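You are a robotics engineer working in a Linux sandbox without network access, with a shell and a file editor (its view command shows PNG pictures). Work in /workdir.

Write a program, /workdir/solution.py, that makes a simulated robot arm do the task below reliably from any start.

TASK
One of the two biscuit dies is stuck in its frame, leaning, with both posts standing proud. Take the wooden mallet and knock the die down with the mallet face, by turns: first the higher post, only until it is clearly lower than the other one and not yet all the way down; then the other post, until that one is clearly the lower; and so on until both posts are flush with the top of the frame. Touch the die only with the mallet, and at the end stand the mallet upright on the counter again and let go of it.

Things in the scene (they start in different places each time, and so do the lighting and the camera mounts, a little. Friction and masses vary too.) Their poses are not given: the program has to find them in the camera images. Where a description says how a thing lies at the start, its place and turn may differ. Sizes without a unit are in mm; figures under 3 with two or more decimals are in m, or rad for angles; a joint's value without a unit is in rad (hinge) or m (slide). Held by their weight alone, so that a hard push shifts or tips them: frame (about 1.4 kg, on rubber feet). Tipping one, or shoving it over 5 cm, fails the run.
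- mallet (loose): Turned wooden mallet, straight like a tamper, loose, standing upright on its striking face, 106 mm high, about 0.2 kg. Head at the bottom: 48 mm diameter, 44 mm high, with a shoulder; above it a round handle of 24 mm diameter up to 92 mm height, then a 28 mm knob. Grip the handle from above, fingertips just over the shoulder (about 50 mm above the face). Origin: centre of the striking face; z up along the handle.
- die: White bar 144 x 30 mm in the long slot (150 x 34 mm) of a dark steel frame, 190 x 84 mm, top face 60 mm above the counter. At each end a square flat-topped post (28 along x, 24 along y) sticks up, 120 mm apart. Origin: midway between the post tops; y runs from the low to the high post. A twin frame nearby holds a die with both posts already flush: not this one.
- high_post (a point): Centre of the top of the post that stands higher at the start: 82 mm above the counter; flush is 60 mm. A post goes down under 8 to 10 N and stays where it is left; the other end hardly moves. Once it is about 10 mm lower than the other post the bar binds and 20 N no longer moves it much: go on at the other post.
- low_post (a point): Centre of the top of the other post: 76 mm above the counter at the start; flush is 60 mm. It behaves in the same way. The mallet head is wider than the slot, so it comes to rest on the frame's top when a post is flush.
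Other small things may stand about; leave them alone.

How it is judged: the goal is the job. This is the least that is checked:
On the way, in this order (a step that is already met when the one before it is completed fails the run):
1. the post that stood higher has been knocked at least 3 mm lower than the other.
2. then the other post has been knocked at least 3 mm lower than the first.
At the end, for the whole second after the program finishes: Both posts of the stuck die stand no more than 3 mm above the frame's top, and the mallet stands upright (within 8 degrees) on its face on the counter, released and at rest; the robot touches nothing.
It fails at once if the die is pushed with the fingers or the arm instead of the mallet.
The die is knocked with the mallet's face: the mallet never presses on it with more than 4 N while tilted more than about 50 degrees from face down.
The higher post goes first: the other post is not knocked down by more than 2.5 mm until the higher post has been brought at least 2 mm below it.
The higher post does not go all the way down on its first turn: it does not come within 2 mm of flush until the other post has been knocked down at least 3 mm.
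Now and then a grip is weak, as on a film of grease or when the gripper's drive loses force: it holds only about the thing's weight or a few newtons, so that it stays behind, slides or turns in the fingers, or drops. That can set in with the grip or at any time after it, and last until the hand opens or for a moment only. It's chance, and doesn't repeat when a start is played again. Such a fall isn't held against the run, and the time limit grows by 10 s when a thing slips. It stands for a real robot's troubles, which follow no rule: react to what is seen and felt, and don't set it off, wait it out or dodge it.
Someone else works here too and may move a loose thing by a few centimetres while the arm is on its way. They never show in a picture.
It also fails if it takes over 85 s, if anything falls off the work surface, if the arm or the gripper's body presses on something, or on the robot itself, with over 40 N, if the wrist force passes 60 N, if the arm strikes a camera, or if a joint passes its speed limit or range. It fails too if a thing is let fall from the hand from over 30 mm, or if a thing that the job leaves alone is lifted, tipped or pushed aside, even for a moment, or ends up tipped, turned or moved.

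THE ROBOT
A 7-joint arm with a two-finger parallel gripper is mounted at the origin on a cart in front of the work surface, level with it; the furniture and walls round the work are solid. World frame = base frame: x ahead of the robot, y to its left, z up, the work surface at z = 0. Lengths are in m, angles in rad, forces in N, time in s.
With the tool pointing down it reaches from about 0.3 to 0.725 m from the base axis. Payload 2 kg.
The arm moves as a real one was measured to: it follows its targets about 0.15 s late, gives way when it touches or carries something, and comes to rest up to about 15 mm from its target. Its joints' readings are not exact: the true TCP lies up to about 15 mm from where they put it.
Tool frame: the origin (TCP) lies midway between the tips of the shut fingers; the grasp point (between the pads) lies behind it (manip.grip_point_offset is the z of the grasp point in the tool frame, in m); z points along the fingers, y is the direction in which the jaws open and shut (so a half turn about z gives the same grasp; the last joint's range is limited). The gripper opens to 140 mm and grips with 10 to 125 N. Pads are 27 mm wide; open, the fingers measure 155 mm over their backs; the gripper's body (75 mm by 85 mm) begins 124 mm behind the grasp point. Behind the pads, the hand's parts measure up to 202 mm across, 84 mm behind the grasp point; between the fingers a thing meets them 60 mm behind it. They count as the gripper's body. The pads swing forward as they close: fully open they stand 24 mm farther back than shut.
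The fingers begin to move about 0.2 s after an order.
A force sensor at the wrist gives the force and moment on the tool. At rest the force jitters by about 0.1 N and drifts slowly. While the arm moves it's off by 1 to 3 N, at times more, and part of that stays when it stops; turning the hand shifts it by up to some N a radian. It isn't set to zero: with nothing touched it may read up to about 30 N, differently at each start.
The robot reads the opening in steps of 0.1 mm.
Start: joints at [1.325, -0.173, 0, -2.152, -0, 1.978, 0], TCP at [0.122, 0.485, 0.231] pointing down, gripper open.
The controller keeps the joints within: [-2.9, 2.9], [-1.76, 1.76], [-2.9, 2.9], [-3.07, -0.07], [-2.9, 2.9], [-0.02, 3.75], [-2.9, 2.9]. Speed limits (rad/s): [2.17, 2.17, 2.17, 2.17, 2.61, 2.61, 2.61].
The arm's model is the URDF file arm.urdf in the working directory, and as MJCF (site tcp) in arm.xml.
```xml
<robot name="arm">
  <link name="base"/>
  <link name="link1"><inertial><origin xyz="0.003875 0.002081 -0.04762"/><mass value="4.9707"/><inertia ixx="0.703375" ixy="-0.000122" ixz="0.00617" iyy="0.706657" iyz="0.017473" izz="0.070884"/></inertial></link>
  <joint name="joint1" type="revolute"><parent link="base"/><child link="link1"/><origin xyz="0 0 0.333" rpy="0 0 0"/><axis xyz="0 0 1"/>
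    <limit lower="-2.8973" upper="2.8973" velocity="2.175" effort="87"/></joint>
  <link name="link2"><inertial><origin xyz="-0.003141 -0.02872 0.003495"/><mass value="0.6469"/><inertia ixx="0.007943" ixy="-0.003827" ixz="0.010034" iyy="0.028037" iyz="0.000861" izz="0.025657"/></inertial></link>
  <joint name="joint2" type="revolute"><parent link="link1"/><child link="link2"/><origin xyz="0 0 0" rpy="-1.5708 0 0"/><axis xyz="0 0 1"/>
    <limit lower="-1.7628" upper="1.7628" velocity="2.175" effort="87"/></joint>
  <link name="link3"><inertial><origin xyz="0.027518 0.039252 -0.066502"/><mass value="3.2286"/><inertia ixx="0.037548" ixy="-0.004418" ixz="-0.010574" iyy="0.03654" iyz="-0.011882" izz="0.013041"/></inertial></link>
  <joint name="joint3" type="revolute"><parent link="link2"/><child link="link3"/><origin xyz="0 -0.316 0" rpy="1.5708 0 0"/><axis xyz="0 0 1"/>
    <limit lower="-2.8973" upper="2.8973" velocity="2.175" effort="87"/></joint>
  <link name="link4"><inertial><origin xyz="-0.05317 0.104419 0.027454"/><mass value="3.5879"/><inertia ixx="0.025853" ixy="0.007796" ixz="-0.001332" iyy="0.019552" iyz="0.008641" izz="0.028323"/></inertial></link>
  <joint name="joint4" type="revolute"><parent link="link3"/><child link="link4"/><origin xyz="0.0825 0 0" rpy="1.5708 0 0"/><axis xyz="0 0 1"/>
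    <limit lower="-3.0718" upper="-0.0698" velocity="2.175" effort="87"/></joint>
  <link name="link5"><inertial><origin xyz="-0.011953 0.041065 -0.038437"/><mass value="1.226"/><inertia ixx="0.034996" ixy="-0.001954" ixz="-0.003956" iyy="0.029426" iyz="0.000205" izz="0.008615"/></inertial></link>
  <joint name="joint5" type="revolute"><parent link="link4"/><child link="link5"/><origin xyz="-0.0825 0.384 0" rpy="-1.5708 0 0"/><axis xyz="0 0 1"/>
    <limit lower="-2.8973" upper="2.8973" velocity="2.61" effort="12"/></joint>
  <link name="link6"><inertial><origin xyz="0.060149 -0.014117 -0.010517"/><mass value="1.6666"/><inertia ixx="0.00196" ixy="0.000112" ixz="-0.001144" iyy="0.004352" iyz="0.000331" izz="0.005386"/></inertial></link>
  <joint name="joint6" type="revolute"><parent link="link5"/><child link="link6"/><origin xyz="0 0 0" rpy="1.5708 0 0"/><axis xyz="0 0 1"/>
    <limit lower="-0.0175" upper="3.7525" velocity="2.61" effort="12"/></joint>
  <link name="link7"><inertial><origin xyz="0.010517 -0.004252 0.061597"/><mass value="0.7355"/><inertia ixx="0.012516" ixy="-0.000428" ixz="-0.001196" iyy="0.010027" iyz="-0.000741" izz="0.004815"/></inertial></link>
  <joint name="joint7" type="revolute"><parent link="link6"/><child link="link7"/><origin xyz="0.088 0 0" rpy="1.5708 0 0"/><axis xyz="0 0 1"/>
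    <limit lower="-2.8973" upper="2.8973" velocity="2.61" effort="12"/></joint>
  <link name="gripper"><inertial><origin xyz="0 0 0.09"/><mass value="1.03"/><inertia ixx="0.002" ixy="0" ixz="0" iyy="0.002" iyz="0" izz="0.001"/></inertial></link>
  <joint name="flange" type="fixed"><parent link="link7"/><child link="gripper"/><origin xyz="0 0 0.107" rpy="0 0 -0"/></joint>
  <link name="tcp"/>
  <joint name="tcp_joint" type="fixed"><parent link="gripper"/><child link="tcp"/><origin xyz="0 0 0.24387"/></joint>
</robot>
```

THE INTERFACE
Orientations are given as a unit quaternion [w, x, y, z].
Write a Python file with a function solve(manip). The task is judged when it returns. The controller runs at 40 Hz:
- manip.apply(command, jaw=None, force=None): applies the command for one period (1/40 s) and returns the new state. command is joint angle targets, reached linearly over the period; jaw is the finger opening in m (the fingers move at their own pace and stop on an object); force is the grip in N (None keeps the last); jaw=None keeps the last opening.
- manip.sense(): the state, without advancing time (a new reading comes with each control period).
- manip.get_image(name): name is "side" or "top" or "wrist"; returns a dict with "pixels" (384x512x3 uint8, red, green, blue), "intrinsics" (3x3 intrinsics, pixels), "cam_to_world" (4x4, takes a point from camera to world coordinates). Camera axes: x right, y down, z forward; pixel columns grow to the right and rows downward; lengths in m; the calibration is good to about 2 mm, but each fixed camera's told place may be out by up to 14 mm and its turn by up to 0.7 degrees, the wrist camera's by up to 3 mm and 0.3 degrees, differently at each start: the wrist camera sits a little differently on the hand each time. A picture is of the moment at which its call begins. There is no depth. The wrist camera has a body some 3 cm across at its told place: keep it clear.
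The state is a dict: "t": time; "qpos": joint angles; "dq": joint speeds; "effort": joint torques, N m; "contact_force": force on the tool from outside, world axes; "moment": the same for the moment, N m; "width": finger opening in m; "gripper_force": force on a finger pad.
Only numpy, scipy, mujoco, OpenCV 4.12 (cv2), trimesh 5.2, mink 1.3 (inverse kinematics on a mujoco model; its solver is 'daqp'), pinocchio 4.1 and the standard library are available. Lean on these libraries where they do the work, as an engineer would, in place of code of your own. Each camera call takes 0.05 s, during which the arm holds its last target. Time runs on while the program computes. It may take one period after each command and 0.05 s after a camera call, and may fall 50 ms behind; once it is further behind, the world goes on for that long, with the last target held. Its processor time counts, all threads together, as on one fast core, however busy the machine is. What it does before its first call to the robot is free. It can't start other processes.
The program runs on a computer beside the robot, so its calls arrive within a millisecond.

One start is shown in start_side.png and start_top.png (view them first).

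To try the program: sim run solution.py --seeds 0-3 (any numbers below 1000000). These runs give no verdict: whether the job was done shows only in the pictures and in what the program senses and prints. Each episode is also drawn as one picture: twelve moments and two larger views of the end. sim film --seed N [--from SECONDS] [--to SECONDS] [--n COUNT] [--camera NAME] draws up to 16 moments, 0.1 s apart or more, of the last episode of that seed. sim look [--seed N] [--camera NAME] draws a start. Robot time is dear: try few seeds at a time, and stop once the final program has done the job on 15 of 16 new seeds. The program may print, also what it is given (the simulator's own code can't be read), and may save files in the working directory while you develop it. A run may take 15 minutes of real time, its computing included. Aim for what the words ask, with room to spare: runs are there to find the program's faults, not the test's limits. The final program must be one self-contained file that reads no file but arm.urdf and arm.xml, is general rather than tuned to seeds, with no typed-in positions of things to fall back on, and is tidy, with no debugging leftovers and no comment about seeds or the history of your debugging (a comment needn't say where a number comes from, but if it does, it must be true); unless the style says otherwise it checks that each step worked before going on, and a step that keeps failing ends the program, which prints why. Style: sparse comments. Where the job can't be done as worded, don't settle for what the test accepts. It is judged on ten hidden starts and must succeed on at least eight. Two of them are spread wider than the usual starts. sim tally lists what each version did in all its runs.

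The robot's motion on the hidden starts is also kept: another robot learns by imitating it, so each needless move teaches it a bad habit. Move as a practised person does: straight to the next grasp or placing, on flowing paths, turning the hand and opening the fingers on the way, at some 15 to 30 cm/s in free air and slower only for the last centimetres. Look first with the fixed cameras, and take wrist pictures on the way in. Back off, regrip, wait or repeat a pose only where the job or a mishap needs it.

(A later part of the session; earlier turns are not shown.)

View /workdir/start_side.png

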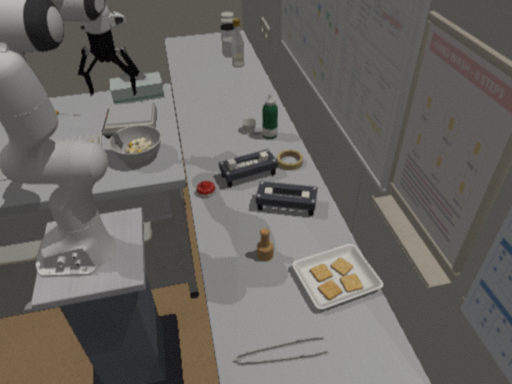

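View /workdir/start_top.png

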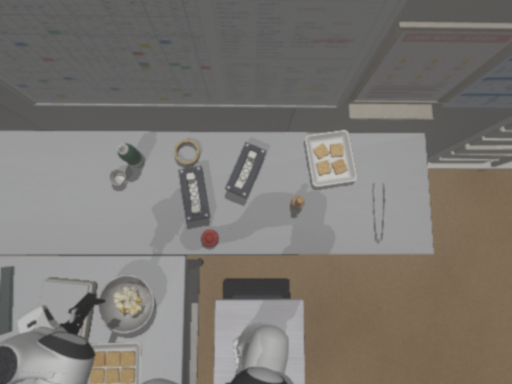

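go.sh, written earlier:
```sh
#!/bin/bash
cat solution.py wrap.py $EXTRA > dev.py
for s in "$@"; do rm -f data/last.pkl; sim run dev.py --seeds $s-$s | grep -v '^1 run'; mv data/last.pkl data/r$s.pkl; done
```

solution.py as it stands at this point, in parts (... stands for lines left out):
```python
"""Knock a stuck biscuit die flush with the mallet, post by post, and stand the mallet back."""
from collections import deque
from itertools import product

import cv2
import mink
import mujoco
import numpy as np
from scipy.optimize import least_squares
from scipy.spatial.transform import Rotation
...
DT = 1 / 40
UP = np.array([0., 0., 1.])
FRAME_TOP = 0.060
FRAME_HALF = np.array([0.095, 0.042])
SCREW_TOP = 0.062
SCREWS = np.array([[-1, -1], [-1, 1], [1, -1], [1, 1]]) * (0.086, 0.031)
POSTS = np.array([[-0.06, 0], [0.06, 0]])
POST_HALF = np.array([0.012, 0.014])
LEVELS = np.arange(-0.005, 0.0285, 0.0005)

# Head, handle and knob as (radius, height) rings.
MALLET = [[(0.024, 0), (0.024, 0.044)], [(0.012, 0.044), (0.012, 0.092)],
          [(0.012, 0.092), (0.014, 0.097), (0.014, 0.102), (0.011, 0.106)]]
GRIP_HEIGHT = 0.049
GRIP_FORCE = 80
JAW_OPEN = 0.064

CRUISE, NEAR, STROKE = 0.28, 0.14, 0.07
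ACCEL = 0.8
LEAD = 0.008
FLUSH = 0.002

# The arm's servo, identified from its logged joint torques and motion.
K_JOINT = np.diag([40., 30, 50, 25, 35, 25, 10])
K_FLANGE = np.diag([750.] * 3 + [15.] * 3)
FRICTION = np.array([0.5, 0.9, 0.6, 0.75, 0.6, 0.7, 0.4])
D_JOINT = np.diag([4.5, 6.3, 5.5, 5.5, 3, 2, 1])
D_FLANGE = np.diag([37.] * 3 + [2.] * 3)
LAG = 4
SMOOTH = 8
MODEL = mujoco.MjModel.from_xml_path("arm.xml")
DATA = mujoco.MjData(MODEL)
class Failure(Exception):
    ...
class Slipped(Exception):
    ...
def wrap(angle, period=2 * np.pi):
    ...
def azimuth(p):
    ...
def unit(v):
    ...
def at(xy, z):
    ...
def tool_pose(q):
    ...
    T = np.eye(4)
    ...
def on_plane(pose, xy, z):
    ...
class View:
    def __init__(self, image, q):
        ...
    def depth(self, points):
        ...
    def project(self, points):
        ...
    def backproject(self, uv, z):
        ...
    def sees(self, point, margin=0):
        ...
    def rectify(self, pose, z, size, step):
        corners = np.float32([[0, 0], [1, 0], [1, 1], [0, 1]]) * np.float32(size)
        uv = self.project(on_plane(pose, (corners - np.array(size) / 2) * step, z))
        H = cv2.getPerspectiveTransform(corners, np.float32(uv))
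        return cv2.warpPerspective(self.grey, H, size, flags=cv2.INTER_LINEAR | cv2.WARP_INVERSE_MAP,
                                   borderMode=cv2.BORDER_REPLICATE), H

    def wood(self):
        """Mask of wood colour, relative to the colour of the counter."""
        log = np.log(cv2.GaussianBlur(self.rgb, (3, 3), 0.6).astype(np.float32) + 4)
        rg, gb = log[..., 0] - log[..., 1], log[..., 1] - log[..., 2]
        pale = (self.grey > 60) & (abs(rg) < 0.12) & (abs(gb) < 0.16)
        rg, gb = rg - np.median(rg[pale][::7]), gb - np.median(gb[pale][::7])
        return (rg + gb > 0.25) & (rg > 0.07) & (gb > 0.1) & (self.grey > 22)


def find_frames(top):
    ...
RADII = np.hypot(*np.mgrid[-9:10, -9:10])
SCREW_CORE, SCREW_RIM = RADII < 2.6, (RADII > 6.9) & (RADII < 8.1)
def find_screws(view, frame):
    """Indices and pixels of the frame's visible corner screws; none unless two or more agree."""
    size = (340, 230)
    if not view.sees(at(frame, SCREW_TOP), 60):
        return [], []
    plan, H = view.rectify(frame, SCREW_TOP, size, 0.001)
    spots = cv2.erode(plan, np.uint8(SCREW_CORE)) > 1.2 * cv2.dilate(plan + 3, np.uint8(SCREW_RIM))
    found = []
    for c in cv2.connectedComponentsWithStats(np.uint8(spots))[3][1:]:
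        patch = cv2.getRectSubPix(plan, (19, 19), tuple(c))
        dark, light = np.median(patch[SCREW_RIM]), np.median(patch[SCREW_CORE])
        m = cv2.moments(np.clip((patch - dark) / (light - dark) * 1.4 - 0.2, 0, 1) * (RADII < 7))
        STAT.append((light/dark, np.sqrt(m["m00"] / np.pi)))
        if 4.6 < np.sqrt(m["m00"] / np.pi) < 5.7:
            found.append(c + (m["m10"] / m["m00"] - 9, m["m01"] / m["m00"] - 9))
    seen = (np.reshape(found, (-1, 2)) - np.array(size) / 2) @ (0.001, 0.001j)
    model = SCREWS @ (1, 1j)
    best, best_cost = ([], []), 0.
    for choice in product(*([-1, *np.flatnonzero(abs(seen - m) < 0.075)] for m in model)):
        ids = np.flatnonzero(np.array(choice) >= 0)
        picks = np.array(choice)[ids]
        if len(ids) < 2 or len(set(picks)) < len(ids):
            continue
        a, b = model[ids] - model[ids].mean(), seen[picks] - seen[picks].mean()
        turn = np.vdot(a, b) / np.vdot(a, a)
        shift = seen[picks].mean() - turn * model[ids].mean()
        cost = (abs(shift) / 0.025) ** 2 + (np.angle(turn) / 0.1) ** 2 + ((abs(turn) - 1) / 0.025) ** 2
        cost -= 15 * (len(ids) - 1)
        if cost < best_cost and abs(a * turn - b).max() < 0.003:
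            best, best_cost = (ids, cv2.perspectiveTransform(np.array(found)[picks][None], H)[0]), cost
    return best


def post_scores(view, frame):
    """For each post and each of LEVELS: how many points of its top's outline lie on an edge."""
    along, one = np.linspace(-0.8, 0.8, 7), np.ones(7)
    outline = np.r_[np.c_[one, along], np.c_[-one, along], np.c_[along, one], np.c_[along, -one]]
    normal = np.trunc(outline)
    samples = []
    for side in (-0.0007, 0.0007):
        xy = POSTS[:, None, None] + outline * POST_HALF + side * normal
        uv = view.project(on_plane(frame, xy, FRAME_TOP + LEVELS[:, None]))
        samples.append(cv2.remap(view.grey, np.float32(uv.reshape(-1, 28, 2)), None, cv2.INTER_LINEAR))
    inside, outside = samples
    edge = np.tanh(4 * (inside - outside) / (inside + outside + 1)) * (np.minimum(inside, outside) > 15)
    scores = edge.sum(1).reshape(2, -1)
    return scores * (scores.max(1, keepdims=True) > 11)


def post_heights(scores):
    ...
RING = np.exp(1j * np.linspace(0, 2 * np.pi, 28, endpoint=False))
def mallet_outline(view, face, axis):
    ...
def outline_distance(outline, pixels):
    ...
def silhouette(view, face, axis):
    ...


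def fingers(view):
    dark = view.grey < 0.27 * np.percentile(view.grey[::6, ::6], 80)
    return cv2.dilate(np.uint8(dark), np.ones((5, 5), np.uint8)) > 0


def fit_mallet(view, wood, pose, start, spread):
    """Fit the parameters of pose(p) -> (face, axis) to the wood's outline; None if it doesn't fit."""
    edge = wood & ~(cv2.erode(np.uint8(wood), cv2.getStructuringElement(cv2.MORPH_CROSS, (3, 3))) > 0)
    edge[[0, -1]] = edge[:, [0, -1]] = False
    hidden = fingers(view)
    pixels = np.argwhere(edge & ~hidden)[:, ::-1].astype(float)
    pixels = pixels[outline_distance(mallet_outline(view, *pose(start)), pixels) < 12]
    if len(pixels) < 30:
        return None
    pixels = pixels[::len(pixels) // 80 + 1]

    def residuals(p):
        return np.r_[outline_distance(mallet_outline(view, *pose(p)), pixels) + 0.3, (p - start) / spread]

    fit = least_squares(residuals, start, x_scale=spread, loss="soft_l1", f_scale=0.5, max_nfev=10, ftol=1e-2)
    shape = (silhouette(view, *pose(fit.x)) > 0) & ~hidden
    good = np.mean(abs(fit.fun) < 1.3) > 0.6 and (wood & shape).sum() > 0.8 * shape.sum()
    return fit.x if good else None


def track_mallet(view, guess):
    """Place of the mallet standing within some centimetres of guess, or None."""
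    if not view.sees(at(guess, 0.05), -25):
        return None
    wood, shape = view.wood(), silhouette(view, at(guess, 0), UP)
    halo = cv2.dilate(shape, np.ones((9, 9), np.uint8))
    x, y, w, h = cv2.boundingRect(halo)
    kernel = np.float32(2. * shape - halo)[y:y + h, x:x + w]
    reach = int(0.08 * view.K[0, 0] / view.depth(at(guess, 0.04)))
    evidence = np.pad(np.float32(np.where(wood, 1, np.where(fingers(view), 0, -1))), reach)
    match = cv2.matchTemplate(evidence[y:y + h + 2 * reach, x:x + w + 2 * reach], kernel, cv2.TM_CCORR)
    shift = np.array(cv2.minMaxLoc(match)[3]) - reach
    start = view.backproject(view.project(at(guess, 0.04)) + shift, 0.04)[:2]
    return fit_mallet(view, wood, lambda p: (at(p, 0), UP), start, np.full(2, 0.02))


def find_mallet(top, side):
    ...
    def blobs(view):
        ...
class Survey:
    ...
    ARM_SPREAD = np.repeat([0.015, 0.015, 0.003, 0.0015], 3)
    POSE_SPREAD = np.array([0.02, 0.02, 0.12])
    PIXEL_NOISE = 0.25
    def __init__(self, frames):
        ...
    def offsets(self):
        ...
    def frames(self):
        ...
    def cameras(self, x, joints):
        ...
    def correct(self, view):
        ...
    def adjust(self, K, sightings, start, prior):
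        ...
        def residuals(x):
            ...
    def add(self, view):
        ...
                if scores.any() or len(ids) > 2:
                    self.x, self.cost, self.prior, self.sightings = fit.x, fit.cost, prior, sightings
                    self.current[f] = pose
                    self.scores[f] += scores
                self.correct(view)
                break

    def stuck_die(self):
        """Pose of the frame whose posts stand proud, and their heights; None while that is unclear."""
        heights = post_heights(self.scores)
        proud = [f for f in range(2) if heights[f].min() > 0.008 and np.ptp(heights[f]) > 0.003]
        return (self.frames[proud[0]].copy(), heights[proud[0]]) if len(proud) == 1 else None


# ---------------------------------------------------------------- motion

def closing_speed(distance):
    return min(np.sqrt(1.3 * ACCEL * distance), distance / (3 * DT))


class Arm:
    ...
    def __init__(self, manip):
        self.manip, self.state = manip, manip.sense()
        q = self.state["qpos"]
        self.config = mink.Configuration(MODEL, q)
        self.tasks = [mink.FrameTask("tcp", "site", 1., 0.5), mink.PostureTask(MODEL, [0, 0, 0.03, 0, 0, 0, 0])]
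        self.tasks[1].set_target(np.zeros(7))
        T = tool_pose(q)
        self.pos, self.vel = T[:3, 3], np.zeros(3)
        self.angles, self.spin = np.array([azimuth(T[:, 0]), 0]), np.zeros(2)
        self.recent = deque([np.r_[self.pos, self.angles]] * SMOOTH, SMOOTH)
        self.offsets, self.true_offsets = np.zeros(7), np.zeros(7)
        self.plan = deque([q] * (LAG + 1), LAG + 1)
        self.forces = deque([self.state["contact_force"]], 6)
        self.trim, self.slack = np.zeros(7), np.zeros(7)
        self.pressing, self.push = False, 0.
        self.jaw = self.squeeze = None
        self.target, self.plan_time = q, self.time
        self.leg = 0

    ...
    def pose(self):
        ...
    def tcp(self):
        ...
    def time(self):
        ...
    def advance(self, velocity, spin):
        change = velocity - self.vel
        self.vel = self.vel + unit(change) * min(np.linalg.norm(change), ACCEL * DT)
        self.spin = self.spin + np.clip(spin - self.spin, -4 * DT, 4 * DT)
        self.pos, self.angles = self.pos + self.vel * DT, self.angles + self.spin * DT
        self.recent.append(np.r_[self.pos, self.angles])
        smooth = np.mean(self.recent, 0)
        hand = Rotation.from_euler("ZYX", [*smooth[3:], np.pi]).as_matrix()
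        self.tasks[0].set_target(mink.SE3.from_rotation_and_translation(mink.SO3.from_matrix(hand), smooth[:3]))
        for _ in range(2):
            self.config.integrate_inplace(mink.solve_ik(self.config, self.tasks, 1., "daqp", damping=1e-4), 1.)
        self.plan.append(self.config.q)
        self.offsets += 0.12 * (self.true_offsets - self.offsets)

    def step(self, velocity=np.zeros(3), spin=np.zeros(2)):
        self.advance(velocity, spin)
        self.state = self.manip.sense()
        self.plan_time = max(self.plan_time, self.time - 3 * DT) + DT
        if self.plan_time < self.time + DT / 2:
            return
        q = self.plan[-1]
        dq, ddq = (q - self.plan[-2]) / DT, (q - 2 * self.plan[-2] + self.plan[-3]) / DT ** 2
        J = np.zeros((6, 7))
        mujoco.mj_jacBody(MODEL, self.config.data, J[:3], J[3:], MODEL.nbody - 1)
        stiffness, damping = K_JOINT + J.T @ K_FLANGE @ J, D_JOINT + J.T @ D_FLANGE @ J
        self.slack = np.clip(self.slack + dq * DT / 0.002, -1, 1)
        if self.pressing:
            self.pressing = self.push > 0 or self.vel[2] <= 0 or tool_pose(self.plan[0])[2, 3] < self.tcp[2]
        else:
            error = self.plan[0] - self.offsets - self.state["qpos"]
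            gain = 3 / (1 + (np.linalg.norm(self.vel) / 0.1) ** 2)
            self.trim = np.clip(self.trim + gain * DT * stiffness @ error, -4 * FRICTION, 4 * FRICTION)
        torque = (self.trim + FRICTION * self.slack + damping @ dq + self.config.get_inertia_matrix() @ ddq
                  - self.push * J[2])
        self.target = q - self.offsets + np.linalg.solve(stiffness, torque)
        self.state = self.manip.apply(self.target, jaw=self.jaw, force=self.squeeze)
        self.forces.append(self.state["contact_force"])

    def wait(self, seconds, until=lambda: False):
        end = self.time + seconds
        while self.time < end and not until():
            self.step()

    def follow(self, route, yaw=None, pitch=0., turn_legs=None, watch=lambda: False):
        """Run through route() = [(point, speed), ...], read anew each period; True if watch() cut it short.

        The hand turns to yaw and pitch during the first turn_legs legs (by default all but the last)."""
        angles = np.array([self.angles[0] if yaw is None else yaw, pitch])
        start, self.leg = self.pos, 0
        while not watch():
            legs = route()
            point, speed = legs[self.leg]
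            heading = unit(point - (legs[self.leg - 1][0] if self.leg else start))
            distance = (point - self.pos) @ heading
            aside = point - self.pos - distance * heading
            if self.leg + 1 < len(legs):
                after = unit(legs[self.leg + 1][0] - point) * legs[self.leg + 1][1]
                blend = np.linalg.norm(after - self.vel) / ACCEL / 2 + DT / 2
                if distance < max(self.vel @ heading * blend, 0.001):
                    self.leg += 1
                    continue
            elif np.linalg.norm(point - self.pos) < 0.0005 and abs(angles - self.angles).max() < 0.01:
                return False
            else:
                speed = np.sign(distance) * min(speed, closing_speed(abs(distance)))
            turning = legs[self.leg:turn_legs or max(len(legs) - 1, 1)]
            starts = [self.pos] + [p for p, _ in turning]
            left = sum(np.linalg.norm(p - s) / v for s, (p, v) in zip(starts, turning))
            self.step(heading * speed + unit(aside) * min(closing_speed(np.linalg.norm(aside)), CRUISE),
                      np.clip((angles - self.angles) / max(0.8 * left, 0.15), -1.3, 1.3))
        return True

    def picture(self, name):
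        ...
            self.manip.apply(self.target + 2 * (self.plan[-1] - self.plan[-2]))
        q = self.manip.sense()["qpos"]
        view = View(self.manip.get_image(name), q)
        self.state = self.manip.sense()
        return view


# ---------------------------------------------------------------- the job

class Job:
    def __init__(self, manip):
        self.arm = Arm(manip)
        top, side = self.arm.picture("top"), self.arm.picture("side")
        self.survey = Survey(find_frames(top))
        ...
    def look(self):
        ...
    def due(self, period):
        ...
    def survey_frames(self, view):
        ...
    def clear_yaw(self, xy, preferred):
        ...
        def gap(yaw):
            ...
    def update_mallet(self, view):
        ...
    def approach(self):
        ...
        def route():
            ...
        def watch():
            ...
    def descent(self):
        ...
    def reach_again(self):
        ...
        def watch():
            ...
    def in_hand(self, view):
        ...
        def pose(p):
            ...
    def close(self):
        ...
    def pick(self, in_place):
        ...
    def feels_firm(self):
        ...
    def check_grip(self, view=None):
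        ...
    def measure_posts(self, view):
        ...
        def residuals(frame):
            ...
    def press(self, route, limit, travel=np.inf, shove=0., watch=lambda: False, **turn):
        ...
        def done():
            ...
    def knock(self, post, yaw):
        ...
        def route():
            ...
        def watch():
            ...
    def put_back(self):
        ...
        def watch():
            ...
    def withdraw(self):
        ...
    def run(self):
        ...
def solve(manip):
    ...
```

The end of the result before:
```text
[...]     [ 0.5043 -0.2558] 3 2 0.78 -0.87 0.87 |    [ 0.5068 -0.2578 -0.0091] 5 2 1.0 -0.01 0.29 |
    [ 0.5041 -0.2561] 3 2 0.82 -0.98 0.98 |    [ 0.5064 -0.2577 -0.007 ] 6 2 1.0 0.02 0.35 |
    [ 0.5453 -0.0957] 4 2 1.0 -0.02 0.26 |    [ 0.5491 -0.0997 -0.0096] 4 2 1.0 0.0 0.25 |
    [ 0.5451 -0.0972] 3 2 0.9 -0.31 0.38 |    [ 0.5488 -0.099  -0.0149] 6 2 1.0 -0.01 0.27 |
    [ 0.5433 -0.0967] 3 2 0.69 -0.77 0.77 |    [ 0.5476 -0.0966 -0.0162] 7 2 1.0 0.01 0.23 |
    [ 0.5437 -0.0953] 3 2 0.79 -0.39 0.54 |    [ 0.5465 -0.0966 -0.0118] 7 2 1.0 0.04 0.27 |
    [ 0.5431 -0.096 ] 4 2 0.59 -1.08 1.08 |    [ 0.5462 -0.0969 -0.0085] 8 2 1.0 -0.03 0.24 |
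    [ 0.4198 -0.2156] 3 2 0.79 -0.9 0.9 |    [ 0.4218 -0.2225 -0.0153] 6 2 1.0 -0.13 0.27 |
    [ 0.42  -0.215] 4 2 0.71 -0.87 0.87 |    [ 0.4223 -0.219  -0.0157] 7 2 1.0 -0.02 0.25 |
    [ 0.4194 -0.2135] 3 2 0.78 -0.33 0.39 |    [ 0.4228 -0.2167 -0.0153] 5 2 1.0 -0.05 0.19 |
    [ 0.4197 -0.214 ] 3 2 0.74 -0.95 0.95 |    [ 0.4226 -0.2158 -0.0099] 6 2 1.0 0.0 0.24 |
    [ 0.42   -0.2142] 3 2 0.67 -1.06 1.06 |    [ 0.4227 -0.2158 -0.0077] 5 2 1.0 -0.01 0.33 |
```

```bash
cd /workdir; cat > t8.py <<'E'
import solution as SS
from solution import *
import pickle,sys
np.set_printoptions(precision=4,suppress=True,linewidth=200)
obs=[]
for s in '012':
  d=pickle.load(open(f'data/r{s}.pkl','rb'));P=d['pics'];V=[View(p,p['state']['qpos']) for p in P]
  S=Survey(find_frames(V[0]));m=find_mallet(V[0],V[1]);W=[]
  for p,v in zip(P[2:],V[2:]):
    if p['state']['width']<.03:break
    S.add(S.correct(v));W.append(v)
  for v in W[-7:]:
    r=track_mallet(S.correct(v),m)
    if r is not None:
        m=r;w=v.wood();e=w&~(cv2.erode(np.uint8(w),cv2.getStructuringElement(cv2.MORPH_CROSS,(3,3)))>0);px=np.argwhere(e&~fingers(v))[:,::-1]*1.
        px=px[abs(outline_distance(mallet_outline(v,at(m,0),UP),px))<3];obs.append((v,m,px))
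def res(x):
    a=x[:9]/1000
    SS.MALLET=[[(a[0],0),(a[1],.004),(a[1],.044)],[(a[2],.044),(a[2],.092)],[(.012,.092),(a[3],a[4]),(a[3],a[5]),(a[6],.106)]]
    return np.concatenate([outline_distance(mallet_outline(v,at(m+x[10+2*i:12+2*i]/1000,0),UP),px)+x[9] for i,(v,m,px) in enumerate(obs)]+[(x[:9]-x0[:9])*1.])
x0=np.r_[23,24,12,14,97,102,11,0,0,.8,np.zeros(2*len(obs))]
r=least_squares(res,x0,loss='soft_l1',f_scale=.5,max_nfev=15);print(r.x[:10],abs(r.fun).mean())
E
python t8.py
```

```text
[ 22.6399  23.9159  12.0384  13.4755  98.0884 100.9021  11.667    0.       0.       0.8381] 0.2530519007102885
```

```bash
cd /workdir; python - <<'E'
s=open('solution.py').read()
s=s.replace("STAT=[]\n","").replace('''        STAT.append((light/dark, np.sqrt(m["m00"] / np.pi)))\n''','')
a=s.index("MALLET = "); b=s.index("GRIP_HEIGHT = ")
s=s[:a]+'''MALLET = [[(0.0226, 0), (0.024, 0.004), (0.024, 0.044)],
          [(0.012, 0.044), (0.012, 0.092)],
          [(0.012, 0.092), (0.0136, 0.098), (0.0136, 0.101), (0.0117, 0.106)]]
'''+s[b:]
s=s.replace("pixels) + 0.3, (p","pixels) + 0.8, (p").replace("dark = view.grey < 0.27 *","dark = view.grey < 0.3 *")
s=s.replace("np.mean(abs(fit.fun) < 1.3) > 0.6 and (wood & shape).sum() > 0.8 * shape.sum()","np.mean(abs(fit.fun) < 1.3) > 0.5 and (wood & shape).sum() > 0.7 * shape.sum()")
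s=s.replace('''        change = velocity - self.vel
        self.vel = self.vel + unit(change) * min(np.linalg.norm(change), ACCEL * DT)
''','''        change = velocity - self.vel
        size = np.array([np.hypot(*change[:2])] * 2 + [abs(change[2])])
        self.vel = self.vel + change * ACCEL * DT / np.maximum(size, ACCEL * DT)
''')
a=s.index("            if self.leg + 1 < len(legs):"); b=s.index("            elif np.linalg.norm(point - self.pos) < 0.0005")
s=s[:a]+'''            if self.leg + 1 < len(legs):
                onward = unit(legs[self.leg + 1][0] - point)
                if distance < corner * np.linalg.norm(onward - heading) / np.sqrt(2) + 0.002:
                    self.leg += 1
                    continue
                speed = min(speed, np.hypot(max(onward @ heading, 0) * legs[self.leg + 1][1], closing_speed(distance)))
'''+s[b:]
s=s.replace("turn_legs=None, watch=lambda: False):","turn_legs=None, corner=0.03, watch=lambda: False):")
s=s.replace('deque([self.state["contact_force"]], 6)','deque([self.state["contact_force"][2]], 10)').replace('self.forces.append(self.state["contact_force"])','self.forces.append(self.state["contact_force"][2])')
a=s.index("# ---------------------------------------------------------------- the job")
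s=s[:a]+'''class Touch:
    """Feels for the load under the tool during a downward move."""

    def __init__(self, arm):
        self.arm = arm
        self.zero, self.force = np.inf, 0.
        self.met = None
        self.z, self.sinking = arm.tcp[2], 0.

    def update(self):
        forces, z = list(self.arm.forces), self.arm.tcp[2]
        self.z, self.sinking = z, self.z - z
        if self.met is None:
            level = np.median(forces[:-2])
            self.zero = min(self.zero + 0.05, level)
        self.force = forces[-1] - self.zero
        if self.met is None and self.force > 4:
            self.met = z


# ---------------------------------------------------------------- the job

class Job:
    def __init__(self, manip):
        self.arm = Arm(manip)
        top, side = self.arm.picture("top"), self.arm.picture("side")
        self.survey = Survey(find_frames(top))
        self.mallet = find_mallet(top, side)
        self.mallet_seen = False
        self.looked = -np.inf
        self.die = self.heights = self.turn = None
        self.hold, self.reach = None, GRIP_HEIGHT

    def look(self):
        view = self.survey.correct(self.arm.picture("wrist"))
        self.looked = self.arm.time
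        return view

    def due(self, period=0.275):
        return self.arm.time - self.looked > period

    def survey_frames(self, view):
        self.survey.add(view)
        self.arm.true_offsets = self.survey.offsets

    def clear_yaw(self, xy, preferred):
        """The yaw nearest to preferred at which the open fingers keep clear of both frames."""
        pads = np.array(list(product((-0.014, 0, 0.014), (-1, 1)))) * (1, JAW_OPEN / 2 + 0.01)

        def merit(turn):
            gap = self.survey.gap(on_plane([*xy, preferred + turn], pads, 0)).min()
            return min(gap, 0.025) - 0.003 * abs(turn)

        return preferred + max(np.radians(np.arange(-90, 91, 10)), key=merit)

    # ---- fetching the mallet

    def spot_mallet(self, view):
        """True if the mallet stands where it was thought to."""
        place = track_mallet(view, self.mallet)
        self.mallet_seen = place is not None
        if place is None:
            return False
        shift, self.mallet = np.linalg.norm(place - self.mallet), place
        return shift < 0.008

    def descent(self):
        return [(at(self.mallet, HOVER), CRUISE), (at(self.mallet, 0.075), NEAR), (at(self.mallet, GRIP_HEIGHT), 0.09)]

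    def approach(self):
        """Swing over both frames and down around the mallet's handle; False if that was broken off."""
        arm, start = self.arm, self.arm.pos
        middle = self.survey.frames[:, :2].mean(0)
        via, end = at(middle - 0.09 * unit(middle), 0.205), at(self.mallet, HOVER + 0.01)
        u = np.linalg.norm(via - start) / (np.linalg.norm(via - start) + np.linalg.norm(end - via))
        control = (via - (1 - u) ** 2 * start - u ** 2 * end) / (2 * u * (1 - u))
        curve = [((1 - s) ** 2 * start + 2 * s * (1 - s) * control + s ** 2 * end, s) for s in np.arange(1, 13) / 14]

        def route():
            shift = at(self.mallet - end[:2], 0)
            return [(p + s ** 4 * shift, CRUISE) for p, s in curve] + self.descent()

        def watch():
            away, sinking = np.linalg.norm(arm.pos[:2] - self.mallet), arm.leg > len(curve)
            if away < 0.12:
                arm.jaw = JAW_OPEN
            if sinking and self.survey.stuck_die() is None:
                return True
            if arm.pos[2] < 0.065 or not self.due():
                return False
            view = self.look()
            if not sinking:
                self.survey_frames(view)
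            return away < 0.25 and not self.spot_mallet(view) and sinking and (self.mallet_seen or arm.pos[2] < 0.13)

        yaw = self.clear_yaw(self.mallet, azimuth(self.mallet))
        return not arm.follow(route, yaw, turn_legs=len(curve) + 1, corner=0.04, watch=watch)

    def identify_die(self):
        """Pick out the stuck die, passing over the frames again if the way in did not show it."""
        arm = self.arm

        def watch():
            if self.due():
                self.survey_frames(self.look())
            return self.survey.stuck_die() is not None

        for frame in sorted(self.survey.frames, key=lambda f: np.linalg.norm(f[:2] - arm.pos[:2])):
            if self.survey.stuck_die() is None:
                arm.jaw = 0.14
                legs = [(at(arm.pos, 0.19), NEAR), (at(frame[:2] + 0.03 * unit(frame[:2]), 0.19), 0.2)]
                arm.follow(lambda: legs, azimuth(frame), watch=watch)
        if self.survey.stuck_die() is None:
            raise Failure("could not tell which die is stuck")
        self.die, self.heights = self.survey.stuck_die()
        self.turn = int(self.heights.argmax())

    def reach_again(self):
        arm = self.arm
        arm.jaw = JAW_OPEN
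        above = at(arm.pos, max(arm.pos[2], HOVER))

        def watch():
            return arm.pos[2] > 0.065 and self.due() and not self.spot_mallet(self.look()) and arm.leg > 1

        yaw = self.clear_yaw(self.mallet, arm.angles[0])
        return not arm.follow(lambda: [(above, NEAR)] + self.descent(), yaw, turn_legs=2, corner=0.015, watch=watch)

    def in_hand(self, view):
        """The mallet in the tool frame, as (x, y, length below the TCP, tilt); None if it isn't there."""
        tool, pad = tool_pose(view.q + self.survey.offsets), self.arm.manip.grip_point_offset

        def pose(p):
            axis = np.array([np.sin(p[3]), 0, -np.cos(p[3])])
            face = np.array([p[0], p[1], pad]) - (p[2] - pad) * axis
            return tool[:3, :3] @ face + tool[:3, 3], tool[:3, :3] @ axis

        if self.hold is None:
            start, spread = [0, 0, self.reach, 0], [0.005, 0.005, 0.0003, 0.01]
        else:
            start, spread = self.hold, [0.0001, 0.001, 0.01, 0.2]
        return fit_mallet(view, view.wood(), pose, np.array(start), np.array(spread))

    def close(self):
        arm = self.arm
        arm.wait(0.075)
        arm.jaw, arm.squeeze = 0., GRIP_FORCE
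        arm.wait(0.8, until=lambda: arm.state["gripper_force"] > 0.9 * GRIP_FORCE)
        self.hold, self.reach = None, arm.tcp[2]
        self.hold = self.in_hand(self.look())
        print("grip", arm.time, arm.state["width"], arm.state["gripper_force"], self.hold, self.reach, arm.tcp[:2] - self.mallet)  #D
        return self.hold is not None and self.feels_firm()

    def pick(self, in_place):
        for _ in range(4):
            if in_place and self.close():
                return
            in_place = self.reach_again()
        raise Failure("could not grip the mallet")

    def feels_firm(self):
        return 0.022 < self.arm.state["width"] < 0.026 and self.arm.state["gripper_force"] > 0.4 * GRIP_FORCE

    def check_grip(self, view=None):
        if not self.feels_firm():
            print("FEEL", self.arm.time, self.arm.state["width"], self.arm.state["gripper_force"])  #D
            raise Slipped
        if view is not None:
            hold = self.in_hand(view)
            print("hold", round(self.arm.time, 2), None if hold is None else (hold - self.hold)[2:])  #D
            if hold is None or abs(hold[2] - self.hold[2]) > 0.003 or abs(hold[3] - self.hold[3]) > 0.1:
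                raise Slipped

    # ---- knocking

    def post(self, index):
        return on_plane(self.survey.frames[self.die], POSTS[index], FRAME_TOP + self.heights[index])

    def measure_posts(self, view):
        seen = post_heights(self.survey.revisit(view, self.die))
        print("posts", round(self.arm.time, 2), seen, self.heights)  #D
        self.heights = np.where(np.isnan(seen), self.heights, seen)

    def next_post(self):
        """The post whose turn it is; None when both are flush."""
        if self.heights.max() < FLUSH:
            return None
        mine, other = self.heights[self.turn], self.heights[1 - self.turn]
        return 1 - self.turn if mine < FLUSH or mine < other - CLEARLY else self.turn

    def press(self, route, limit, travel=np.inf, shove=0., watch=lambda: False, **turn):
        """Follow a route that ends downward, bearing down until the force reaches limit or the load has
        given by travel. Returns the Touch, or None if watch() broke the move off."""
        arm, touch, broken_off = self.arm, Touch(self.arm), False

        def done():
            nonlocal broken_off
            if touch.met is None and watch():
                broken_off = True
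                return True
            if arm.leg < len(route()) - 1 or arm.pressing and touch.met is None and not arm.push:
                return False
            touch.update()
            if touch.met is None:
                return False
            arm.pressing, arm.push = True, max(arm.push, shove)
            return touch.force > limit or touch.met - touch.z + 3 * touch.sinking > travel

        try:
            stopped = arm.follow(route, watch=done, **turn)
            while not stopped and arm.push < 22:
                arm.pressing = True
                arm.push += 14 * DT
                arm.step()
                stopped = done()
        finally:
            arm.push = 0.
        return None if broken_off else touch

    def knock(self, post):
        arm = self.arm
        goal = self.heights[1 - post] - LEAD
        to_flush = goal < 0.003
        level = FRAME_TOP + self.reach
        hover = level + self.heights.max() + 0.022
        start, lifted_from, aim = at(arm.pos, hover), arm.tcp[2], self.post(post)
        checks = ["lift", "arrival"] if lifted_from < level - 0.02 else ["arrival"]

        def route():
            top = self.post(post)
            return [(start, 0.2), (at(top, hover), CRUISE), (at(top, level + (-0.002 if to_flush else goal)), STROKE)]

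        def watch():
            nonlocal aim
            self.check_grip()
            away = np.linalg.norm((arm.tcp - aim)[:2])
            if "lift" in checks:
                if arm.tcp[2] > lifted_from + 0.008:
                    checks.remove("lift")
                    self.check_grip(self.look())
            elif checks and (away < 0.06 or 0.14 < away < 0.25 and self.due(0.4)):
                view = self.look()
                self.measure_posts(view)
                self.check_grip(view)
                shift, aim = np.linalg.norm((self.post(post) - aim)[:2]), self.post(post)
                if away < 0.06:
                    checks.clear()
                return self.next_post() != post or away < 0.06 and shift > 0.008
            return False

        radial = azimuth(aim)
        square = radial + wrap(self.survey.frames[self.die][2] + np.pi / 2 - radial, np.pi)
        yaw = square + np.clip(wrap(arm.angles[0] - square, np.pi), -0.35, 0.35)
        travel = np.inf if to_flush else self.heights[post] - goal - 0.0005
        touch = self.press(route, 14, travel, 7., watch, yaw=yaw)
        if touch is None:
            print("broken off")  #D
            return
        if touch.met is None:
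            raise Failure("the mallet met nothing where the post should be")
        print("knock", round(arm.time, 2), np.array([touch.met - level, touch.z - level]), touch.force, (arm.tcp - aim)[:2])  #D
        self.heights[post] = max(self.heights[post] - (touch.met - touch.z), 0)
        self.turn = post

    # ---- putting the mallet back

    def set_down(self, verify):
        """Stand the mallet where it came from and let go; False if a post is seen to be still proud."""
        arm = self.arm
        hover = FRAME_TOP + self.reach + max(self.heights.max(), 0) + 0.024
        legs = [(at(arm.pos, hover), 0.2), (at(self.mallet, hover), CRUISE),
                (at(self.mallet, self.reach + 0.012), NEAR), (at(self.mallet, self.reach - 0.003), 0.04)]
        if np.linalg.norm(arm.pos[:2] - self.mallet) < 0.015:
            legs = legs[2:]

        def watch():
            nonlocal verify
            if verify and np.linalg.norm((arm.tcp - self.post(self.turn))[:2]) > 0.065:
                verify = False
                self.measure_posts(self.look())
                return self.next_post() is not None
            return False

        touch = self.press(lambda: legs, 4, watch=watch, yaw=self.clear_yaw(self.mallet, arm.angles[0]), turn_legs=2)
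        if touch is None:
            return False
        print("down", arm.time, touch.met and touch.met - self.reach, touch.force)  #D
        arm.jaw = JAW_OPEN
        arm.wait(1., until=lambda: arm.state["width"] > 0.032)
        return True

    def withdraw(self):
        arm = self.arm
        arm.follow(lambda: [(at(self.mallet, 0.135), 0.2)])
        arm.wait(0.2)
        print("end", self.spot_mallet(self.look()))  #D

    def run(self):
        in_place = self.approach()
        print("survey", self.survey.x[:6], post_heights(self.survey.scores).ravel(), self.survey.scores.max(-1).ravel(), in_place)  #D
        self.identify_die()
        self.pick(in_place)
        for _ in range(14):
            try:
                if (post := self.next_post()) is not None:
                    self.knock(post)
                elif self.set_down(verify=True):
                    break
            except Slipped:
                print("SLIPPED", self.arm.time)  #D
                if self.arm.state["width"] < 0.02:
                    self.arm.wait(1)
                    self.look(), self.arm.picture("top"), self.arm.picture("side")
                    raise Failure("lost")
                self.set_down(verify=False)
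                self.arm.wait(0.2)
                self.spot_mallet(self.look())
                self.arm.follow(lambda: self.descent()[-1:])
                self.pick(True)
        self.withdraw()


def solve(manip):
    try:
        Job(manip).run()
    except Failure as reason:
        print("Stopped:", reason)
'''
a=s.index("    def stuck_die"); b=s.index("# ---------------------------------------------------------------- motion")
s=s[:a]+'''    def revisit(self, view, f):
        """Renew frame f's pose from one picture, leaving the calibration alone; returns its post scores."""
        before = self.frames[f]
        ids, pixels = find_screws(view, before)
        if not len(ids):
            return np.zeros_like(self.scores[f])

        def residuals(p):
            error = view.project(on_plane(p, SCREWS[ids], SCREW_TOP + p[3])) - pixels
            return np.r_[error.ravel() / self.PIXEL_NOISE, p[3] / 0.0015]

        fit = least_squares(residuals, np.r_[before, 0], method="lm")
        scores = post_scores(view, fit.x[:3], fit.x[3]) * (fit.cost < 10)
        if scores.any():
            self.x[12:].reshape(-1, 3)[self.current[f]] = fit.x[:3]
        return scores

    def gap(self, points):
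        """Level distance from each point to the nearer frame."""
        local = [on_plane([0, 0, -f[2]], points[..., :2] - f[:2], 0)[..., :2] for f in self.frames]
        return np.linalg.norm(np.clip(np.abs(local) - FRAME_HALF, 0, None), axis=-1).min(0)

    def stuck_die(self):
        """Index of the frame whose posts stand proud, and their heights; None while that is unclear."""
        heights = post_heights(self.scores)
        proud = [f for f in range(2) if heights[f].min() > 0.008 and np.ptp(heights[f]) > 0.003]
        return (proud[0], heights[proud[0]]) if len(proud) == 1 else None


'''+s[b:]
s=s.replace("def post_scores(view, frame):","def post_scores(view, frame, rise=0.):").replace("FRAME_TOP + LEVELS[:, None]","FRAME_TOP + rise + LEVELS[:, None]")
s=s.replace("FLUSH = 0.002\n","CLEARLY = 0.0045\nFLUSH = 0.002\nHOVER = 0.145\n")
open('solution.py','w').write(s)
E
sed -i '/^A=np.array(STAT)/,$d' replay.py; python tune.py 2>&1 | head -3; ./go.sh 1 3 4
```

```text
6 1 1 4 0.9 [ 2.8  1.8  1.8  4.7  0.6  1.1  3.4  0.3  0.6  1.7  0.9  1.4 13.7 11.6  3.2]
8 1 1 4 0.9 [ 2.6  1.   1.1  4.9  0.5  1.7  3.2  0.2  0.7  2.   0.9  1.4 13.7 11.6  3.5]
8 1 1 4 0.8 [ 2.5  1.4  1.5  5.1  0.4  2.1  3.5  0.2  0.7  2.3  0.9  1.5 13.3 11.7  3. ]
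seed 1: ran (16.6 s, 0.12 s of it while the program computed)
  peaks (forces smoothed over 0.04 s; joint_speed as a share of its limit): {'wrist_N': 18.96, 'joint_speed': 0.34}
  printed:
    survey [ 0.0059  0.0055 -0.0073  0.0248  0.0016 -0.0207] [ 0.0218  0.0156 -0.0001 -0.    ] [83.4356 77.1338 62.1199 61.9005] True
    grip 4.4 0.023711000000000003 77.87379667453934 [-0.      0.0005  0.0502 -0.003 ] 0.050176739222677624 [0.0005 0.0001]
    hold 4.78 [0.0018 0.0077]
    posts 5.5 [0.0222    nan] [0.0218 0.0156]
    hold 5.5 [0.0016 0.0038]
    posts 6.17 [   nan 0.0153] [0.0222 0.0156]
    hold 6.17 [0.0016 0.0051]
    knock 6.75 [0.0232 0.0133] 7.672957122904392 [-0.0008 -0.0031]
    posts 6.8 [   nan 0.0152] [0.0123 0.0153]
    hold 6.8 [0.0014 0.0057]
    knock 7.8 [0.009  0.0076] 14.395783592499972 [-0.0007 -0.0034]
    posts 7.85 [   nan 0.0154] [0.011  0.0152]
    hold 7.85 [0.0016 0.01  ]
    knock 9.2 [0.0081 0.0075] 14.14192140857362 [ 0.0004 -0.0029]
    posts 9.82 [0.0046 0.0146] [0.0104 0.0154]
    hold 9.82 [0.0005 0.0111]
    knock 10.5 [0.0167 0.0012] 25.303402412907054 [-0.0002 -0.0025]
    posts 11.12 [ 0.0055 -0.0006] [0.0046 0.    ]
    hold 11.12 [0.0014 0.0026]
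    knock 11.7 [0.0078 0.0013] 20.122715722379827 [-0.0011  0.0003]
    posts 12.35 [   nan 0.0009] [ 0.     -0.0006]
    down 14.05 0.0014803315253260896 22.955110829784417
    end True
seed 1 drawn, picture: /workdir/pics/film_20_1.png
seed 3: stopped at 85.00 s: out of time (85.0 s, 0.11 s of it while the program computed)
  peaks (forces smoothed over 0.04 s; joint_speed as a share of its limit): {'wrist_N': 8.09, 'joint_speed': 0.33}; upsets: ['frame was moved 25 mm at 1.6 s']
  printed:
    survey [ 0.0064 -0.0097 -0.0073  0.025   0.0011 -0.0246] [-0.0001 -0.0001  0.0156  0.0216] [97.5485 79.936  88.6546 56.742 ] True
    grip 5.0583 0.023842000000000002 77.6748026106543 [-0.0003  0.0001  0.05    0.0029] 0.04997410248418599 [ 0.0003 -0.0005]
    hold 5.43 [ 0.0001 -0.0017]
    posts 7.21 [0.0156 0.0215] [0.0156 0.0216]
    hold 7.21 [ 0.0005 -0.0053]
    posts 7.88 [0.0152 0.0223] [0.0156 0.0215]
    hold 7.88 None
    SLIPPED 7.8833
    down 11.6083 3.959379494530846e-05 6.797185514252234
    grip 12.6833 0.023842000000000002 77.78776732382539 [-0.0002 -0.0007  0.0503  0.0047] 0.05032947505625435 [ 0.0004 -0.001 ]
    hold 13.03 [ 0.0002 -0.0025]
    posts 14.86 [0.0155 0.0216] [0.0152 0.0223]
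    hold 14.86 [ 0.0002 -0.0033]
    posts 15.53 [0.0153 0.0224] [0.0155 0.0216]
    hold 15.53 None
    SLIPPED 15.5333
    down 19.2583 -0.0002304426118294456 13.55961012858447
    grip 20.3083 0.023711000000000003 77.88479792823637 [-0.0008 -0.0006  0.0506  0.0037] 0.050599216602603 [ 0.0008 -0.0012]
    hold 20.66 [0.0003 0.0012]
    posts 22.48 [0.0157 0.0216] [0.0153 0.0224]
    hold 22.48 [ 0.0006 -0.0024]
    posts 23.16 [0.0148 0.0213] [0.0157 0.0216]
    hold 23.16 None
    SLIPPED 23.1583
    down 26.8833 -0.00017004274709514489 5.636403283290817
    grip 27.9333 0.023711000000000003 77.45259025386221 [-0.0016 -0.0006  0.0509  0.0029] 0.050928935264233754 [ 0.0016 -0.0012]
    hold 28.28 [0.0004 0.0015]
    posts 30.08 [0.0154 0.0215] [0.0148 0.0213]
    hold 30.08 [ 0.0004 -0.001 ]
    posts 30.78 [0.0153 0.021 ] [0.0154 0.0215]
    hold 30.78 None
    SLIPPED 30.7833
    down 34.6333 -0.00013726767378044458 4.189601012429308
    grip 35.7333 0.023711000000000003 77.52511068578315 [-0.0018 -0.0005  0.0509  0.0038] 0.05093944393517316 [ 0.0017 -0.0012]
    hold 36.08 [ 0.0003 -0.0002]
    posts 37.88 [0.0155 0.0214] [0.0153 0.021 ]
    hold 37.88 [ 0.0002 -0.0018]
    posts 38.58 [0.0151 0.0222] [0.0155 0.0214]
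    hold 38.58 None
    SLIPPED 38.5833
    down 42.3083 -0.0003312280456798655 16.299962970161097
    grip 43.4083 0.023711000000000003 77.52224079220468 [-0.0019 -0.0003  0.0509  0.002 ] 0.050861326618053926 [ 0.0018 -0.001 ]
    hold 43.76 [0.0002 0.0021]
    posts 45.56 [0.0155 0.0216] [0.0151 0.0222]
    hold 45.56 [ 0.0001 -0.0014]
    posts 46.26 [0.015 0.022] [0.0155 0.0216]
    hold 46.26 None
    SLIPPED 46.2583
    down 49.9583 -0.00034885716712046433 14.169873884352587
    grip 51.0583 0.023711000000000003 77.518724448164 [-0.0018 -0.0003  0.0508  0.0038] 0.05084534708730451 [ 0.0019 -0.0009]
    hold 51.41 [ 0.0003 -0.0002]
    posts 53.21 [0.0158 0.0214] [0.015 0.022]
    hold 53.21 [ 0.0004 -0.0015]
    posts 53.88 [  nan 0.021] [0.0158 0.0214]
    hold 53.88 None
    SLIPPED 53.8833
    down 57.6083 -0.0002944575611535938 5.580840229192374
    grip 58.6833 0.023711000000000003 77.5609256513053 [-0.0019 -0.0006  0.0509  0.0028] 0.05089290648252276 [ 0.0017 -0.0013]
    hold 59.03 [0.0001 0.001 ]
    posts 60.83 [0.0155 0.0215] [0.0158 0.021 ]
    hold 60.83 [ 0.0002 -0.0038]
    posts 61.53 [0.0154 0.021 ] [0.0155 0.0215]
    hold 61.53 None
    SLIPPED 61.5333
    down 65.2333 -0.00030542389697177375 5.257179083321997
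    grip 66.3083 0.023711000000000003 77.54294858641515 [-0.0019 -0.0008  0.0509  0.003 ] 0.050919975074815105 [ 0.0017 -0.0014]
    hold 66.66 [ 0.0002 -0.    ]
    posts 68.46 [0.0155 0.0213] [0.0154 0.021 ]
    hold 68.46 [ 0.0003 -0.0029]
    posts 69.16 [0.0154 0.0213] [0.0155 0.0213]
    hold 69.16 None
    SLIPPED 69.1583
    down 72.8583 -0.00029679216640457473 7.450831952413947
    grip 73.9333 0.023711000000000003 77.56714698365613 [-0.0019 -0.0009  0.0509  0.0034] 0.05090581931096616 [ 0.0017 -0.0014]
    hold 74.28 [ 0.0001 -0.0002]
    posts 76.08 [0.0157 0.0215] [0.0154 0.0213]
    hold 76.08 [ 0.0003 -0.0032]
    posts 76.78 [0.0151 0.0225] [0.0157 0.0215]
    hold 76.78 None
    SLIPPED 76.7833
    down 80.4833 -0.00026262279582806025 13.637310858297452
    grip 81.5583 0.023711000000000003 77.54441582560034 [-0.002  -0.0007  0.0508  0.0034] 0.05082025498686771 [ 0.0018 -0.0012]
    hold 81.91 [0.0002 0.    ]
    posts 83.71 [0.0155 0.0214] [0.0151 0.0225]
    hold 83.71 [ 0.0001 -0.003 ]
    posts 84.38 [0.0148 0.0217] [0.0155 0.0214]
    hold 84.38 None
    SLIPPED 84.3833
seed 3 drawn, picture: /workdir/pics/film_21_3.png
seed 4: ran (18.03 s, 0.13 s of it while the program computed)
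  peaks (forces smoothed over 0.04 s; joint_speed as a share of its limit): {'wrist_N': 20.98, 'joint_speed': 0.46}
  printed:
    survey [ 0.0056 -0.0004 -0.      0.0243 -0.005  -0.022 ] [ 0.0001 -0.0004  0.0216  0.0154] [57.8168 97.1034 21.2304 38.9535] True
    grip 4.5083 0.023842000000000002 77.62983197011636 [ 0.0001 -0.0002  0.05   -0.0036] 0.0499755377334376 [0.0005 0.0001]
    hold 4.88 [-0.0005  0.0006]
    posts 5.38 [0.0219 0.0156] [0.0216 0.0154]
    hold 5.38 [-0.0002  0.0029]
    posts 6.03 [   nan 0.0151] [0.0219 0.0156]
    hold 6.03 [0.0001 0.003 ]
    knock 6.61 [0.0228 0.0137] 8.17882895693868 [-0.0037 -0.0012]
    posts 6.66 [   nan 0.0156] [0.0128 0.0151]
    hold 6.66 [-0.0012 -0.0189]
    knock 7.78 [0.0087 0.0072] 13.662663836458261 [-0.0031 -0.001 ]
    posts 7.83 [   nan 0.0152] [0.0114 0.0156]
    hold 7.83 [-0.0015 -0.0225]
    knock 9.21 [0.008  0.0073] 14.46769736748082 [-0.0026 -0.001 ]
    posts 9.26 [   nan 0.0152] [0.0107 0.0152]
    hold 9.26 [-0.0011 -0.0167]
    knock 10.66 [0.008  0.0073] 14.047026769629309 [-0.0029 -0.001 ]
    posts 11.28 [0.0045 0.0142] [0.01   0.0152]
    hold 11.28 [0.     0.0018]
    knock 11.96 [0.0173 0.0009] 20.214064614646713 [-0.0019 -0.0029]
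    posts 12.58 [ 0.0049 -0.0011] [0.0045 0.    ]
    hold 12.58 [0.0002 0.0059]
    knock 13.33 [0.0074 0.0011] 14.082220586872445 [-0.0035  0.0011]
    posts 13.98 [   nan 0.0002] [ 0.     -0.0011]
    down 15.4833 0.00017646505699384085 10.83561152924605
    end True
seed 4 drawn, picture: /workdir/pics/film_22_4.png
```

```bash
cd /workdir; python - <<'E'
s=open('solution.py').read()
def rep(a,b):
    global s
    assert a in s,a
    s=s.replace(a,b)
rep('''        self.hold = self.in_hand(self.look())
''','''        view = self.look()
        self.hold = self.in_hand(view)
        self.held_pixels = cv2.erode(np.uint8(view.wood() & (silhouette(view, at(arm.tcp, 0), UP) > 0)),
                                     np.ones((3, 3), np.uint8)) > 0
''')
rep("        return self.hold is not None and self.feels_firm()\n","        if self.hold is None:\n            self.hold = np.array([0, 0, self.reach, 0])\n        return self.feels_firm()\n")
rep('''            if hold is None or abs(hold[2] - self.hold[2]) > 0.003 or abs(hold[3] - self.hold[3]) > 0.1:
                raise Slipped
''','''            print("   gone", (self.held_pixels & ~view.wood()).sum())  #D
            if (self.held_pixels & ~view.wood()).sum() > 30:
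                raise Slipped
            if hold is not None and abs(hold[2] - self.reach) < 0.007:
                self.reach = hold[2]
''')
rep("        self.heights = np.where(np.isnan(seen), self.heights, seen)","        self.heights = np.where(abs(seen - self.heights) > 0.003, seen, self.heights)")
rep("touch.met - touch.z + 3 * touch.sinking > travel","touch.travel > travel")
rep('''    def update(self):
        forces''','''    @property
    def travel(self):
        """How far the load will have given if the arm lets up now."""
        return self.met - self.z + 3 * self.sinking * (self.force < 12)

    def update(self):
        forces''')
rep("self.heights[post] - (touch.met - touch.z), 0)","self.heights[post] - touch.travel, 0)")
rep("(at(self.mallet, self.reach - 0.003), 0.04)","(at(self.mallet, self.reach - 0.001), 0.04)")
rep("for _ in range(14):","for _ in range(8):")
rep('''    def wood(self):''','''    @cached_property
    def wood(self):''')
s=s.replace("view.wood()","view.wood").replace("from itertools","from functools import cached_property\nfrom itertools")
rep("def fit_mallet(view, wood, pose","def fit_mallet(view, pose")
rep("    edge = wood & ~(","    wood = view.wood\n    edge = wood & ~(")
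rep("fit_mallet(view, view.wood, pose","fit_mallet(view, pose"); rep("fit_mallet(view, wood, lambda","fit_mallet(view, lambda")
open('solution.py','w').write(s)
E
./go.sh 3 5 6 7
```

```text
seed 3: ran (17.02 s, 0.12 s of it while the program computed)
  peaks (forces smoothed over 0.04 s; joint_speed as a share of its limit): {'wrist_N': 11.73, 'joint_speed': 0.33}; upsets: ['frame was moved 25 mm at 1.7 s']
  printed:
    survey [ 0.0054 -0.0064 -0.0086  0.0257  0.0023 -0.0244] [-0.0002 -0.0001  0.0155  0.0217] [109.0146  78.2294  87.8881  59.814 ] True
    grip 5.075 0.023842000000000002 77.72289752581855 [-0.0002 -0.      0.05    0.0001] 0.05002875504669815 [ 0.0004 -0.0007]
    hold 5.45 [0.0002 0.002 ]
       gone 0
    posts 7.22 [0.0156 0.0216] [0.0155 0.0217]
    hold 7.22 [ 0.0004 -0.003 ]
       gone 0
    posts 7.9 [0.0151 0.0209] [0.0155 0.0217]
    hold 7.9 None
       gone 0
    knock 8.47 [0.0223 0.0128] 7.967952013681446 [-0.0026 -0.0024]
    posts 9.1 [0.0167 0.0068] [0.0155 0.0076]
    hold 9.1 [ 0.0003 -0.0068]
       gone 0
    knock 9.82 [ 0.016  -0.0001] 20.775347866985417 [-0.0021  0.    ]
    posts 10.45 [-0.0013  0.007 ] [0.     0.0076]
    hold 10.45 [-0.0038  0.0129]
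       gone 0
    knock 11.12 [ 0.0076 -0.    ] 15.33055160678882 [-0.0005 -0.004 ]
    posts 11.78 [    nan -0.0008] [0. 0.]
    down 14.475 0.003637298209305251 21.77644958859049
    end True
seed 3 drawn, picture: /workdir/pics/film_23_3.png
seed 5: ran (15.31 s, 0.13 s of it while the program computed)
  peaks (forces smoothed over 0.04 s; joint_speed as a share of its limit): {'wrist_N': 12.32, 'joint_speed': 0.54}
  printed:
    survey [ 0.0099  0.0005  0.0005  0.0232  0.0002 -0.0273] [ 0.0155  0.0213 -0.0009 -0.0006] [96.7868 58.3793 72.5506 59.9332] True
    grip 4.7583 0.023842000000000002 77.40083727556339 [ 0.0001 -0.0017  0.0498  0.0001] 0.049836497357388654 [ 0.0005 -0.0004]
    hold 5.13 [0.0015 0.0262]
       gone 0
    posts 6.23 [nan nan] [0.0155 0.0213]
    hold 6.23 None
       gone 0
    posts 6.93 [nan nan] [0.0155 0.0213]
    hold 6.93 [-0.001  -0.0137]
       gone 0
    knock 7.48 [0.0227 0.0129] 8.590072876295961 [-0.0036 -0.0025]
    posts 8.11 [0.0156 0.0065] [0.0155 0.0068]
    hold 8.11 [-0.001  -0.0136]
       gone 0
    knock 8.78 [0.0174 0.0011] 22.642933581532592 [-0.001  -0.0015]
    posts 9.41 [0.     0.0078] [0.     0.0068]
    hold 9.41 [-0.0013 -0.0182]
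       gone 0
    knock 10.01 [0.0088 0.0012] 22.313882957772186 [-0.0029 -0.0003]
    posts 10.66 [nan nan] [0. 0.]
    down 12.7833 0.0013164769149886166 6.628187138678564
    end True
seed 5 drawn, picture: /workdir/pics/film_24_5.png
seed 6: ran (14.59 s, 0.14 s of it while the program computed)
  peaks (forces smoothed over 0.04 s; joint_speed as a share of its limit): {'wrist_N': 11.42, 'joint_speed': 0.32}
  printed:
    survey [ 0.0048 -0.004  -0.012   0.0231  0.0062 -0.0231] [-0.0009 -0.0007  0.0156  0.0217] [90.1512 69.5139 57.8906 46.3521] True
    grip 4.6917 0.023711000000000003 77.44250579508233 [-0.0007 -0.0009  0.0497  0.0015] 0.04969279997543613 [ 0.0004 -0.0004]
    hold 5.07 [-0.0003 -0.0056]
       gone 0
    posts 5.82 [0.0153 0.0218] [0.0156 0.0217]
    hold 5.82 [-0.0003 -0.0057]
       gone 0
    posts 6.49 [0.0148 0.0212] [0.0156 0.0217]
    hold 6.49 [-0.0005 -0.0085]
       gone 0
    knock 7.07 [0.0225 0.0132] 7.3275374752434645 [-0.0031 -0.0017]
    posts 7.69 [0.0155 0.0071] [0.0156 0.0073]
    hold 7.69 [-0.0008 -0.011 ]
       gone 0
    knock 8.39 [0.0165 0.0003] 20.42271071801506 [-0.0013  0.0007]
    posts 9.02 [-0.0006  0.0079] [0.     0.0073]
    hold 9.02 [-0.0006 -0.0091]
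       gone 0
    knock 9.62 [0.01   0.0009] 18.76629575850276 [-0.0023 -0.0031]
    posts 10.27 [ 0.0012 -0.0035] [0. 0.]
    down 12.0667 0.0007054806048345033 5.4246533943597814
    end True
seed 6 drawn, picture: /workdir/pics/film_25_6.png
seed 7: ran (18.13 s, 0.13 s of it while the program computed)
  peaks (forces smoothed over 0.04 s; joint_speed as a share of its limit): {'wrist_N': 12.03, 'joint_speed': 0.44}
  printed:
    survey [ 0.0076  0.0014 -0.0045  0.0238  0.0009 -0.0186] [-0.0009 -0.0008  0.0153  0.0214] [94.6282 86.9315 89.6845 43.6725] True
    grip 5.2083 0.023711000000000003 77.75279707417212 [-0.0001  0.0003  0.0502  0.0005] 0.050173290494473916 [ 0.0007 -0.0002]
    hold 5.58 [-0.0001 -0.0039]
       gone 0
    posts 7.83 [nan nan] [0.0153 0.0214]
    hold 7.83 [-0.0005 -0.0161]
       gone 0
    posts 8.53 [nan nan] [0.0153 0.0214]
    hold 8.53 None
       gone 0
    knock 9.08 [0.0231 0.0133] 8.14052219405893 [-0.0026 -0.0029]
    posts 9.71 [0.0163 0.0067] [0.0153 0.0066]
    hold 9.71 None
       gone 0
    knock 10.41 [0.0163 0.0007] 28.0329699159688 [-0.0003 -0.002 ]
    posts 11.03 [-0.0002  0.0075] [0.     0.0066]
    hold 11.03 None
       gone 0
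    knock 11.66 [0.008  0.0009] 20.18463982896267 [-0.0023 -0.0018]
    posts 12.31 [nan nan] [0. 0.]
    down 15.6083 0.0005124187021600668 10.97701683254396
    end True
seed 7 drawn, picture: /workdir/pics/film_26_7.png
```

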